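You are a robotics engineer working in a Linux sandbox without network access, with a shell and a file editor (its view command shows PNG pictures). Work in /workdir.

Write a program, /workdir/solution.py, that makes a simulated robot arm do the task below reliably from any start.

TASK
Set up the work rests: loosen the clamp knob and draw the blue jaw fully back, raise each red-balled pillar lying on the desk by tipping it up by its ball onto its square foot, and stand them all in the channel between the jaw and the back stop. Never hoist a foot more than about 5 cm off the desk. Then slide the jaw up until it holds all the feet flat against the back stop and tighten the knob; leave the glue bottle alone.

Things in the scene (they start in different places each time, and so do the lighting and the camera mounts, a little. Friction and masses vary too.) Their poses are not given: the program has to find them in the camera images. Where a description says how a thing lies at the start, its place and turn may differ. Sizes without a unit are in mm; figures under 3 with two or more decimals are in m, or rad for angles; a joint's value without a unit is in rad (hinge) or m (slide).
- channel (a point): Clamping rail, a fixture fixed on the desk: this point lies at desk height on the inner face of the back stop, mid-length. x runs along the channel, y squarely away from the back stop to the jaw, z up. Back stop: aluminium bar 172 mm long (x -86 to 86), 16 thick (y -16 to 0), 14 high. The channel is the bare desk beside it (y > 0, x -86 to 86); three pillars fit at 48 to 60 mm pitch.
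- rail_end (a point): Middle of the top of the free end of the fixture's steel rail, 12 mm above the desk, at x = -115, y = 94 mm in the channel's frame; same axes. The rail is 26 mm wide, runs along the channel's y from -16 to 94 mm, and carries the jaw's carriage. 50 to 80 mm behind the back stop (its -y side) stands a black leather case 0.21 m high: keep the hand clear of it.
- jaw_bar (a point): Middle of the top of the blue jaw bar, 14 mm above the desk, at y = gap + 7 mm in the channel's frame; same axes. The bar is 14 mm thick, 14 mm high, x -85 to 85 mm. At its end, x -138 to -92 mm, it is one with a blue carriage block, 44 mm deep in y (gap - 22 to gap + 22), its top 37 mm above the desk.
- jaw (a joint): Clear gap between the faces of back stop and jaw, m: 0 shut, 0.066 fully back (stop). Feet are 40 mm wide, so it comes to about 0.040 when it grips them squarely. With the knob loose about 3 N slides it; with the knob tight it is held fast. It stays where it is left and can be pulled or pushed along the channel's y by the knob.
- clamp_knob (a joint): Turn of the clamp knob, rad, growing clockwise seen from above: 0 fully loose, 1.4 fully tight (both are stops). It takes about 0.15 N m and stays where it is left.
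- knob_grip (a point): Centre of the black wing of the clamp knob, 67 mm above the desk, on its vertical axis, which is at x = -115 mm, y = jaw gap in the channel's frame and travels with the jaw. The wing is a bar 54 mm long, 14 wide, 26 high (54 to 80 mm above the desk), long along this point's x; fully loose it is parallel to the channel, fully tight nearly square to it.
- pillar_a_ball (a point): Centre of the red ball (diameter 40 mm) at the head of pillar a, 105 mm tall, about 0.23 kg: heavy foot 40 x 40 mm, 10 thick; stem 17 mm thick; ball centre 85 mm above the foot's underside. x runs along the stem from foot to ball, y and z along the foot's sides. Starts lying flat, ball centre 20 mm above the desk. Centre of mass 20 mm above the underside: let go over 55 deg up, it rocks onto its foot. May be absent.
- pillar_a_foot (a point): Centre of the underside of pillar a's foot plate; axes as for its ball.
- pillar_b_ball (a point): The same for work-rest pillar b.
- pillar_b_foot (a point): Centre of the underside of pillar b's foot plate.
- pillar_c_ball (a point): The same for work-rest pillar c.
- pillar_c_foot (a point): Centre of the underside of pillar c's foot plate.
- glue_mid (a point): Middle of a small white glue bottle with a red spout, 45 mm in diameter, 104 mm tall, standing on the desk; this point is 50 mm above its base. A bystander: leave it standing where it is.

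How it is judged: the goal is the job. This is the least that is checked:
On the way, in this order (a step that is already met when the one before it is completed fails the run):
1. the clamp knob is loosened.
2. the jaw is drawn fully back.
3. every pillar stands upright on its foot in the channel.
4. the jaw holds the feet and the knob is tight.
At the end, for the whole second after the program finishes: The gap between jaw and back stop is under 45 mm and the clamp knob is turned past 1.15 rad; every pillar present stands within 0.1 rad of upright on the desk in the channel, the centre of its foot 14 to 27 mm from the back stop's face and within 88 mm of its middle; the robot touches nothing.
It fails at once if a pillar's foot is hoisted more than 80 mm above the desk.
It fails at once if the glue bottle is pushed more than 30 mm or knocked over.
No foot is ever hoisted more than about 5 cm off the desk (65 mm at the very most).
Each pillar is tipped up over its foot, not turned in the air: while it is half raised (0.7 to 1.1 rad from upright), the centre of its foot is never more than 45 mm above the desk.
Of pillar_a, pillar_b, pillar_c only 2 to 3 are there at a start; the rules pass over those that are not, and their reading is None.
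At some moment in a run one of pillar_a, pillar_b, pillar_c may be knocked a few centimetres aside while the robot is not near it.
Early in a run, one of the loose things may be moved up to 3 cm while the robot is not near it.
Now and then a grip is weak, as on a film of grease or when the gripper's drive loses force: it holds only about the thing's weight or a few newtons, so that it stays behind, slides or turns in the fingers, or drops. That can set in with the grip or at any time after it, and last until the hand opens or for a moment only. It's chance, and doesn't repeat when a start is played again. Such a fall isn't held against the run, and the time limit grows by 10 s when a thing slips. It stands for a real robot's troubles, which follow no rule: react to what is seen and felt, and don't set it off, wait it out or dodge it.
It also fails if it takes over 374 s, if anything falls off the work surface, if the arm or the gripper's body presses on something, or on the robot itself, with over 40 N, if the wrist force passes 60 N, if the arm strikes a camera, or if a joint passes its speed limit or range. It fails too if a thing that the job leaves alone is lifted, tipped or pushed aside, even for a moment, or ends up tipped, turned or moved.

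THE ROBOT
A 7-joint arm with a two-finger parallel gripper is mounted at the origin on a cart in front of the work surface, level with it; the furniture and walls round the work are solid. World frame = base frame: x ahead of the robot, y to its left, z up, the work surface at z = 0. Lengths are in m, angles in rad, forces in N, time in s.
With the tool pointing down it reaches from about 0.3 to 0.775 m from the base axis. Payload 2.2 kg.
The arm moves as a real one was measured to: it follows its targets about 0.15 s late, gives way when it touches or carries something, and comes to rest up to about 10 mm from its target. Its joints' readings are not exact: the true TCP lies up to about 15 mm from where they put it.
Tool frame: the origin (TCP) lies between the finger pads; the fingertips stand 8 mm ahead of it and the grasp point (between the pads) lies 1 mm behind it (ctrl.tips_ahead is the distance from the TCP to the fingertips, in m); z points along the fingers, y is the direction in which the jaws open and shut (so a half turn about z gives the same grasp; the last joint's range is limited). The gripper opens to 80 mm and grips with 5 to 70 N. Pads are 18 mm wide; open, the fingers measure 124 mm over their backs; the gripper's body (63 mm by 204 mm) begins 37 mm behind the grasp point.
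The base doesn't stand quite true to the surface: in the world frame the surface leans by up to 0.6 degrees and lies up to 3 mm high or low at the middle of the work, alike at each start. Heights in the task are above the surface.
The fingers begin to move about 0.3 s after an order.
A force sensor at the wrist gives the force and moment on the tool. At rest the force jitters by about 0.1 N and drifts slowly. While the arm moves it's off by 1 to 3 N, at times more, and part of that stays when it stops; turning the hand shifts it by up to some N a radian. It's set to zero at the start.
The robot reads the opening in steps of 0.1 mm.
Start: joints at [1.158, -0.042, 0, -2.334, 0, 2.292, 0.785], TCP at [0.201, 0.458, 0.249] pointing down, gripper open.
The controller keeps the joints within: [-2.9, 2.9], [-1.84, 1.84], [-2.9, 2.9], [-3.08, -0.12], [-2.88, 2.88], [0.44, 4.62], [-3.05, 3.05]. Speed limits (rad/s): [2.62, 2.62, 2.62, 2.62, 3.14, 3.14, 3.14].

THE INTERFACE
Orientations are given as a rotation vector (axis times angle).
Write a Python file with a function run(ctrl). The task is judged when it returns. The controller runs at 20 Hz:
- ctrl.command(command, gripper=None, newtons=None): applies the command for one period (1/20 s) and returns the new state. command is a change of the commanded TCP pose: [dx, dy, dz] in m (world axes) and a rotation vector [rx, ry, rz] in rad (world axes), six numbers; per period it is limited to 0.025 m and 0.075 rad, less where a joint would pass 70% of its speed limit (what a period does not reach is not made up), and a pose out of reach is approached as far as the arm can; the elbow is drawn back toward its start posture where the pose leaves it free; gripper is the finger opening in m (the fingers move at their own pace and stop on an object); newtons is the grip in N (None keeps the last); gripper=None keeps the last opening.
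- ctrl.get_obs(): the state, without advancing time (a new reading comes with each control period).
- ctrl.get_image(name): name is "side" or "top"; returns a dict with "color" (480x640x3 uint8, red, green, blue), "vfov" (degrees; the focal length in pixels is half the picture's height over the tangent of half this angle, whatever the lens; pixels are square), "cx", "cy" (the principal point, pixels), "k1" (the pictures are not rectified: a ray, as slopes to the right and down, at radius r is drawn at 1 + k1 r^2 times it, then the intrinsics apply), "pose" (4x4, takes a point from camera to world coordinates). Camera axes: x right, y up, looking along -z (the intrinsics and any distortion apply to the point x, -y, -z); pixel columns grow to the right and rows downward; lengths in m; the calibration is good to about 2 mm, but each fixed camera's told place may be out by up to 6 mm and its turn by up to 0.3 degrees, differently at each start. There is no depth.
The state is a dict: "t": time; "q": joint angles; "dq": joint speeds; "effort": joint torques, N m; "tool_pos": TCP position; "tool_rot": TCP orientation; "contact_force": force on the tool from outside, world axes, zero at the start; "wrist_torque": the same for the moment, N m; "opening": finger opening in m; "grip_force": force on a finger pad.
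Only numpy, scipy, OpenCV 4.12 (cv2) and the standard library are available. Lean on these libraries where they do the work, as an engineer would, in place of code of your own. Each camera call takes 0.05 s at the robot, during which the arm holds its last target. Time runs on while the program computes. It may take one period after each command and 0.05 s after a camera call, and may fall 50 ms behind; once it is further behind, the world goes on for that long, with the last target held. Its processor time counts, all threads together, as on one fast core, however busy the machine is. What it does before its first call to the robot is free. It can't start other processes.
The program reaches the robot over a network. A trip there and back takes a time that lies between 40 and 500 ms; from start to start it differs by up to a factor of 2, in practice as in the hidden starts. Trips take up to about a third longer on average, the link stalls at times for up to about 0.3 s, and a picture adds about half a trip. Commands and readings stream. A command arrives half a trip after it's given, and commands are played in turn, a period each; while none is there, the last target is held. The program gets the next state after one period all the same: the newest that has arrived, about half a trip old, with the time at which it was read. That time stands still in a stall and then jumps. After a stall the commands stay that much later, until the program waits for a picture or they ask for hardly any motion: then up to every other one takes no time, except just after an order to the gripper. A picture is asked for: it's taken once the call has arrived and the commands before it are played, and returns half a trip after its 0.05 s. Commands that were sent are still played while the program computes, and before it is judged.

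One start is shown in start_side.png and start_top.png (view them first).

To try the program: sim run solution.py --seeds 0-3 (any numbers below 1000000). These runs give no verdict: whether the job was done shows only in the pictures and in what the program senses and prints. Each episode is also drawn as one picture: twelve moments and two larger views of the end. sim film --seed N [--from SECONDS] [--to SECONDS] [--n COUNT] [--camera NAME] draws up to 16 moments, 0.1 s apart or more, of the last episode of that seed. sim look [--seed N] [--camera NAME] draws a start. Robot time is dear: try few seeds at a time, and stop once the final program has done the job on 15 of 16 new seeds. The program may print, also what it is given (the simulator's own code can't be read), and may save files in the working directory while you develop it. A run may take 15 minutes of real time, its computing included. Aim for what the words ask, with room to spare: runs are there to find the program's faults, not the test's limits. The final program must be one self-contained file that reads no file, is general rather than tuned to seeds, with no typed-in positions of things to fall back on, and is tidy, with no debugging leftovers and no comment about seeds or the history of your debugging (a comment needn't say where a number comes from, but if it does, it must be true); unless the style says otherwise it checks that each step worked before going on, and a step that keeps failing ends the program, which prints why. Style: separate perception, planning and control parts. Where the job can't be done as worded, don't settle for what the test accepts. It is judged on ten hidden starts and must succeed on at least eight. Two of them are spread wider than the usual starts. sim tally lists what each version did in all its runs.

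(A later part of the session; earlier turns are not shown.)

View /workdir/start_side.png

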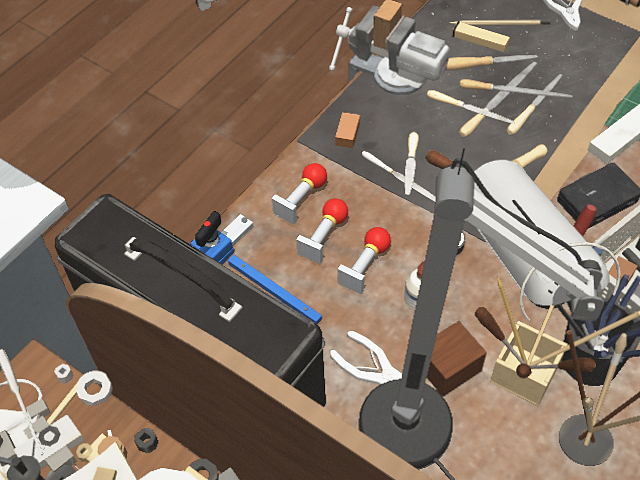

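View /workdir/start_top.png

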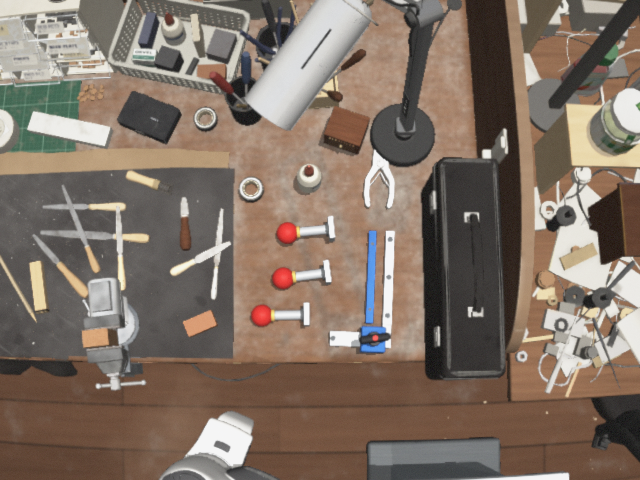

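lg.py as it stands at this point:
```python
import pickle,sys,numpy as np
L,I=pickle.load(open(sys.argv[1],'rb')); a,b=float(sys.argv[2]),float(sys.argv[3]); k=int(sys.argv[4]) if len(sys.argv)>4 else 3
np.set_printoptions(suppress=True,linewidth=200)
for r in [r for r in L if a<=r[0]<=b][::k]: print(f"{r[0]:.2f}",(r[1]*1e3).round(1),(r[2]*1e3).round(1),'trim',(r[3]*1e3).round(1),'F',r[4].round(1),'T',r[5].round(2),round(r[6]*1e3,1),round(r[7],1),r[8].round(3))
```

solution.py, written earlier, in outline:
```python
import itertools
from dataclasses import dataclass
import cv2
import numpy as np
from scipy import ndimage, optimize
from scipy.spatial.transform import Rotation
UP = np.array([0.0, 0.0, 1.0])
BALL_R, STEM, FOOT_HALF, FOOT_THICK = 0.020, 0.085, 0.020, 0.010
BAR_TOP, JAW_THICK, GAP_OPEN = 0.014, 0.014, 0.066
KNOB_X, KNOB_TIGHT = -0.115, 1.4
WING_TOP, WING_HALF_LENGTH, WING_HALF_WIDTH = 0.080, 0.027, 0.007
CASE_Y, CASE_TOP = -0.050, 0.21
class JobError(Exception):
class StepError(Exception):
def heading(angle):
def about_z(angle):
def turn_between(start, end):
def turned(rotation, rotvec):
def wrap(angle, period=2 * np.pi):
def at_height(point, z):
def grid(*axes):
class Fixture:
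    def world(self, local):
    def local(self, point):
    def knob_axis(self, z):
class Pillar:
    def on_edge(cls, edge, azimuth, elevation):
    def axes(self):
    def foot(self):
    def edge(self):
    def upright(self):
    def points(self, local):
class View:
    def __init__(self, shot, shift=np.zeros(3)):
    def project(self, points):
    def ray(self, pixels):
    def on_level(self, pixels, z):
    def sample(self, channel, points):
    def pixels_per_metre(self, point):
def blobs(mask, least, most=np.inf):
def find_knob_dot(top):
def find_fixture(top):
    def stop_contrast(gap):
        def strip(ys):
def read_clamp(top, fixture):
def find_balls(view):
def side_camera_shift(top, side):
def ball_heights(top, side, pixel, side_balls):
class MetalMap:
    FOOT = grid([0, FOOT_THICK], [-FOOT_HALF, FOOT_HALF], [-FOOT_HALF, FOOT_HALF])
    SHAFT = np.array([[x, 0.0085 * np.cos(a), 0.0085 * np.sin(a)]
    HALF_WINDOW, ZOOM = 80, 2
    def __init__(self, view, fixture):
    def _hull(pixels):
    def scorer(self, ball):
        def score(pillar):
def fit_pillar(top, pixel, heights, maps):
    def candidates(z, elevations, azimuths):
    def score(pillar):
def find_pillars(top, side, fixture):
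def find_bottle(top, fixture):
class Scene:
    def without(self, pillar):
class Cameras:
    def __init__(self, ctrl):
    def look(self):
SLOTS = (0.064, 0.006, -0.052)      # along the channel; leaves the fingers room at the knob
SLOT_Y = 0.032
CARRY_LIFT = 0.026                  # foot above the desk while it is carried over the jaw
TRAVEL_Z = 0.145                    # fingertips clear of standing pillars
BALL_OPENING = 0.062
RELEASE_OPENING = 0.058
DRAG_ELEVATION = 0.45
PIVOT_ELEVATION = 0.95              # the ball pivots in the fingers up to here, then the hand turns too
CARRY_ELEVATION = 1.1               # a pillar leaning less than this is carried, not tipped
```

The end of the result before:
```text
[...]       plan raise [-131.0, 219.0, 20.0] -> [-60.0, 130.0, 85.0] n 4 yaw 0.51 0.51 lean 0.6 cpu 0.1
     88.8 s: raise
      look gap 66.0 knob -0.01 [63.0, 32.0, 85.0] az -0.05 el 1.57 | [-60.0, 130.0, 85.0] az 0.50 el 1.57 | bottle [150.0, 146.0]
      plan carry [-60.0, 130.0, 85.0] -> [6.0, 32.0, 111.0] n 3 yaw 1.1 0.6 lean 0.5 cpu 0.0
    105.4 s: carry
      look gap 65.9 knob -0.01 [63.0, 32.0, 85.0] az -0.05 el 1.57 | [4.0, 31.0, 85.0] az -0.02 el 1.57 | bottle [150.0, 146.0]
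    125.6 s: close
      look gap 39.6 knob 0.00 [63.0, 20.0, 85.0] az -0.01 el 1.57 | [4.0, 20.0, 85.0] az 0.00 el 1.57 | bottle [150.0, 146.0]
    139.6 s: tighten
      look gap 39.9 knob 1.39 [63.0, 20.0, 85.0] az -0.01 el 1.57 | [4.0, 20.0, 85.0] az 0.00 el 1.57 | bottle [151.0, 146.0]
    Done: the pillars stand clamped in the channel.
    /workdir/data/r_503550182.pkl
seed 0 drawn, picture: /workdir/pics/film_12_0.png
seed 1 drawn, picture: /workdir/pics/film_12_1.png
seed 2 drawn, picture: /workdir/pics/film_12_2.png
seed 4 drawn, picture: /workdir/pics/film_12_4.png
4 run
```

```bash
cd /workdir; ls; sim tally; python3 lg.py data/r_506398770.pkl 97.5 106 5 | cut -c1-140; python3 - <<'E'
import pickle,glob,numpy as np
for f in sorted(glob.glob('data/r_*.pkl')):
    L,I=pickle.load(open(f,'rb')); F=np.array([np.linalg.norm(r[4]) for r in L]); t=np.array([r[0] for r in L])
    from scipy.signal import find_peaks
    print(f,[(round(t[i]),round(F[i])) for i in find_peaks(F,height=12,distance=60)[0]])
E
cat > marg.py <<'E'
import pickle,glob,sys
import solution as S
from solution import *
import builtins
res=[]
def mx(*a,**k):
    if 'key' in k and isinstance(a[0],list) and a[0] and isinstance(a[0][0],Pillar):
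        sc=[(k['key'](p),p) for p in a[0]]; b=builtins.max(sc,key=lambda x:x[0])
        cls=lambda p:0 if p.elevation==0 else 2 if p.upright else 1
        o=builtins.max([s for s in sc if cls(s[1])!=cls(b[1])],key=lambda x:x[0])
        res.append((round(b[0]-o[0],2),round(b[0],2),round(b[1].elevation,2),round(o[1].elevation,2),cur))
        return b[1]
    return builtins.max(*a,**k)
S.max=mx
class C:
    def get_image(s,n): return s.d[n]
for f in sorted(glob.glob('data/r_*.pkl')):
    L,I=pickle.load(open(f,'rb')); c=C(); cam=Cameras(c)
    for k,d in enumerate(I):
        c.d=d; cur=(f,k)
        try: cam.look()
        except StepError as e: print(cur,e)
res.sort(); print(len(res)); [print(r) for r in res[:12]]
E
python3 marg.py
```

View /workdir/pics/film_12_0.png

```text
data
dbg.py
dev.py
exp1.py
grab.py
lamp.py
lg.py
m.png
m2.png
mk.sh
p_ctrl.py
p_head.py
p_job.py
p_perc.py
p_plan.py
pics
prof
sh.py
solution.py
start_side.png
start_top.png
tp.py
tplan.py
tsyn.py
v.py
version 1, grab.py: 6 runs, on seeds 0-5; peak wrist force 0 N, highest fall 0 mm, largest shift of a thing to be left alone 0 mm
version 2, exp1.py: 1 runs, on seeds 0; peak wrist force 34 N, highest fall 0 mm, largest shift of a thing to be left alone 0 mm
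version 3, dev.py: 1 runs, on seeds 3; peak wrist force 23 N, highest fall 0 mm, largest shift of a thing to be left alone 0 mm
version 4, dev.py: 4 runs, on seeds 0-2,4; peak wrist force 28 N, highest fall 0 mm, largest shift of a thing to be left alone 0 mm
The program as it stands hasn't run.
97.53 [536.3 444.7  19.2] [536.6 445.   20.5] trim [1.2 2.  0.4] F [ 0.4  0.4 -0.4] T [0.77 0.28 0.01] 62.0 0.0 [-0.01   0.004 -0.006]
97.78 [536.3 444.7  19.2] [536.5 445.1  20.8] trim [1.2 2.  0.4] F [ 0.4  0.2 -0.2] T [0.77 0.28 0.01] 55.8 0.0 [-0.01   0.004 -0.006]
98.03 [536.3 444.7  19.2] [536.5 445.   20.9] trim [1.2 2.  0.4] F [ 0.7  0.5 -0.3] T [0.82 0.25 0.05] 39.4 8.0 [-0.01   0.005 -0.006]
98.26 [536.6 444.9  20.1] [536.4 445.   20.9] trim [0. 0. 4.] F [ 0.7  0.4 -0.5] T [0.85 0.22 0.08] 39.4 8.0 [-0.011  0.005 -0.006]
98.49 [539.2 446.2  28.9] [536.4 444.9  20.9] trim [0. 0. 4.] F [ 0.6  0.6 -0.5] T [0.87 0.22 0.07] 39.4 8.0 [-0.011  0.005 -0.006]
98.78 [543.6 446.6  41.3] [537.1 444.8  21.9] trim [0. 0. 4.] F [-0.2  0.1 -1.1] T [ 0.83  0.4  -0.08] 39.4 8.0 [-0.013  0.002 -0.005]
99.03 [547.9 445.5  51.2] [542.8 447.5  29.1] trim [0. 0. 4.] F [ 0.1 -0.1 -1.2] T [ 0.86  0.39 -0.02] 39.4 8.0 [-0.006 -0.006  0.001]
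99.28 [549.4 444.8  54.3] [548.2 448.2  42.1] trim [0. 0. 4.] F [-0.1  0.1 -0.5] T [ 0.83  0.37 -0.02] 39.4 8.0 [-0.007 -0.01   0.003]
99.52 [551.  440.7  59.3] [551.5 447.2  50.8] trim [0. 0. 4.] F [ 0.3  0.5 -1.3] T [ 0.84  0.38 -0.02] 39.4 8.0 [-0.009 -0.011  0.004]
99.78 [554.2 432.3  67.6] [552.4 446.6  52.6] trim [0. 0. 4.] F [-0.2  0.6 -1.3] T [ 0.88  0.44 -0.05] 39.4 8.0 [-0.01  -0.01   0.004]
100.03 [558.1 422.   75. ] [556.4 443.6  58.8] trim [0. 0. 4.] F [ 0.2  0.1 -0.6] T [ 0.87  0.4  -0.04] 39.4 8.0 [-0.014 -0.014  0.004]
100.27 [561.1 414.2  79.2] [560.6 436.   67.3] trim [0. 0. 4.] F [ 0.6 -1.  -1.3] T [0.9  0.28 0.05] 39.4 8.0 [-0.019 -0.014  0.001]
100.53 [561.7 412.4  80. ] [563.7 424.1  76.1] trim [0. 0. 4.] F [ 1.4  0.4 -0.3] T [0.89 0.24 0.06] 39.4 8.0 [-0.027 -0.008 -0.008]
100.78 [562.4 410.7  80.7] [564.  416.2  80.1] trim [0. 0. 4.] F [ 0.9  0.5 -0.4] T [0.88 0.22 0.05] 39.4 8.0 [-0.052 -0.008 -0.014]
101.03 [563.7 407.3  82. ] [563.3 414.5  80.8] trim [0. 0. 4.] F [ 0.6  0.6 -0.9] T [0.93 0.23 0.05] 39.4 8.0 [-0.092 -0.02  -0.015]
101.26 [565.4 402.7  83.5] [564.9 411.8  82. ] trim [0. 0. 4.] F [-0.2  0.5 -0.8] T [ 0.85  0.39 -0.06] 39.4 8.0 [-0.139 -0.04  -0.011]
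101.52 [567.6 397.1  84.8] [568.7 406.6  84. ] trim [0. 0. 4.] F [ 0.7 -0.  -1. ] T [ 0.77  0.37 -0.03] 39.4 8.0 [-0.172 -0.054 -0.01 ]
101.78 [569.9 390.8  85.8] [571.3 401.2  85.4] trim [0. 0. 4.] F [ 0.1  0.  -1.1] T [ 0.7   0.34 -0.05] 39.4 8.0 [-0.189 -0.058 -0.01 ]
102.03 [572.4 384.4  86.3] [574.1 394.6  86.4] trim [0. 0. 4.] F [-1.  -0.3  0.2] T [ 0.6   0.3  -0.04] 39.4 8.0 [-0.195 -0.057 -0.011]
102.28 [574.7 378.1  86.2] [576.5 388.2  86.9] trim [0. 0. 4.] F [-0.1  0.1 -0.3] T [ 0.5   0.21 -0.  ] 39.4 8.0 [-0.197 -0.055 -0.011]
102.53 [576.9 372.5  85.7] [578.9 381.4  86.9] trim [0. 0. 4.] F [ 1.2  1.2 -0.6] T [0.43 0.13 0.  ] 39.4 8.0 [-0.188 -0.048 -0.01 ]
102.78 [578.6 368.   85. ] [581.2 375.   86.3] trim [0. 0. 4.] F [-0.2  0.5 -1.3] T [0.33 0.02 0.01] 39.4 8.0 [-0.167 -0.038 -0.009]
103.03 [579.8 364.8  84.4] [583.  369.7  85.4] trim [0. 0. 4.] F [ 0.4  0.1 -0.9] T [ 0.26 -0.08  0.01] 39.4 8.0 [-0.14  -0.026 -0.008]
103.28 [580.3 363.4  84. ] [584.2 365.8  84.7] trim [0. 0. 4.] F [ 0.5  0.8 -0.5] T [ 0.26 -0.05  0.01] 39.4 8.0 [-0.105 -0.012 -0.007]
103.53 [580.3 363.4  84. ] [584.2 364.1  84.6] trim [0. 0. 4.] F [ 0.3  1.2 -0.2] T [ 0.18 -0.07  0.02] 39.4 8.0 [-0.071  0.003 -0.006]
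103.76 [580.3 363.4  84. ] [584.2 363.4  84.6] trim [0. 0. 4.] F [ 0.7  0.9 -0.3] T [ 0.12 -0.12  0.01] 39.4 8.0 [-0.055  0.009 -0.005]
104.02 [580.3 363.4  84. ] [584.1 363.5  84.6] trim [-1.5 -0.1  4. ] F [ 0.9  0.5 -0.3] T [ 0.06 -0.15  0.01] 39.4 8.0 [-0.053  0.009 -0.005
104.28 [580.3 363.4  84. ] [583.7 363.5  84.5] trim [-3.  -0.1  4. ] F [ 0.5  0.1 -0. ] T [-0.02 -0.12 -0.01] 39.4 8.0 [-0.044  0.008 -0.004
104.53 [580.3 363.4  82.8] [582.7 363.2  84.3] trim [-4.3 -0.2  4. ] F [1.3 0.7 0.7] T [-0.03 -0.21  0.01] 39.4 8.0 [-0.022  0.004 -0.002]
104.72 [580.3 363.4  79.8] [581.5 363.2  84.3] trim [-4.7 -0.1  4. ] F [1.1 0.2 0.1] T [-0.07 -0.1   0.01] 39.4 8.0 [-0.008  0.003 -0.   ]
105.03 [580.9 363.2  84.3] [580.5 363.1  84.3] trim [0. 0. 0.] F [1.3 0.4 2.4] T [-0.13 -0.14 -0.  ] 39.4 8.0 [ 0.006 -0.002  0.001]
105.28 [580.9 363.2  84.3] [580.5 363.2  84.4] trim [0. 0. 0.] F [ 0.7 -0.1  1.4] T [-0.21  0.01  0.02] 39.4 8.0 [ 0.008 -0.003  0.001]
105.53 [580.9 363.2  84.3] [580.5 363.3  84.4] trim [0. 0. 0.] F [ 0.6 -0.2  1.3] T [-0.22  0.02  0.  ] 39.4 8.0 [ 0.008 -0.003  0.001]
105.78 [580.9 363.2  84.3] [580.5 363.2  84.4] trim [0. 0. 0.] F [ 0.4  0.3 -0.5] T [-0.07  0.01 -0.01] 48.6 0.0 [ 0.008 -0.003  0.001]
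data/r_131561933.pkl [(9, 19), (16, 13), (36, 23), (52, 21), (204, 23), (217, 14), (223, 20)]
data/r_500835021.pkl [(8, 16), (35, 21), (51, 18), (127, 12), (130, 22), (143, 13)]
data/r_503550182.pkl [(9, 25), (36, 25), (52, 20), (137, 22), (149, 15), (155, 17)]
data/r_506398770.pkl [(37, 26), (52, 19), (140, 22), (153, 17), (160, 15)]
data/r_519638466.pkl [(9, 15), (37, 27), (53, 20), (158, 23), (178, 16)]
124
(np.float64(0.14), np.float64(0.69), 1.57, np.float64(0.93), ('data/r_131561933.pkl', 12))
(np.float64(0.14), np.float64(0.69), 1.57, np.float64(0.93), ('data/r_131561933.pkl', 13))
(np.float64(0.18), np.float64(0.79), 1.57, 0.0, ('data/r_131561933.pkl', 12))
(np.float64(0.18), np.float64(0.79), 1.57, 0.0, ('data/r_131561933.pkl', 13))
(np.float64(0.21), np.float64(0.83), 1.57, 0.0, ('data/r_519638466.pkl', 9))
(np.float64(0.21), np.float64(0.84), 1.57, 0.0, ('data/r_519638466.pkl', 10))
(np.float64(0.22), np.float64(0.66), 1.57, 0.0, ('data/r_131561933.pkl', 12))
(np.float64(0.22), np.float64(0.66), 1.57, 0.0, ('data/r_131561933.pkl', 13))
(np.float64(0.25), np.float64(0.98), 1.57, np.float64(0.82), ('data/r_503550182.pkl', 9))
(np.float64(0.25), np.float64(0.99), 1.57, np.float64(0.82), ('data/r_503550182.pkl', 8))
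(np.float64(0.26), np.float64(1.03), 1.57, 0.0, ('data/r_503550182.pkl', 8))
(np.float64(0.27), np.float64(0.88), 1.57, np.float64(0.82), ('data/r_519638466.pkl', 10))
```

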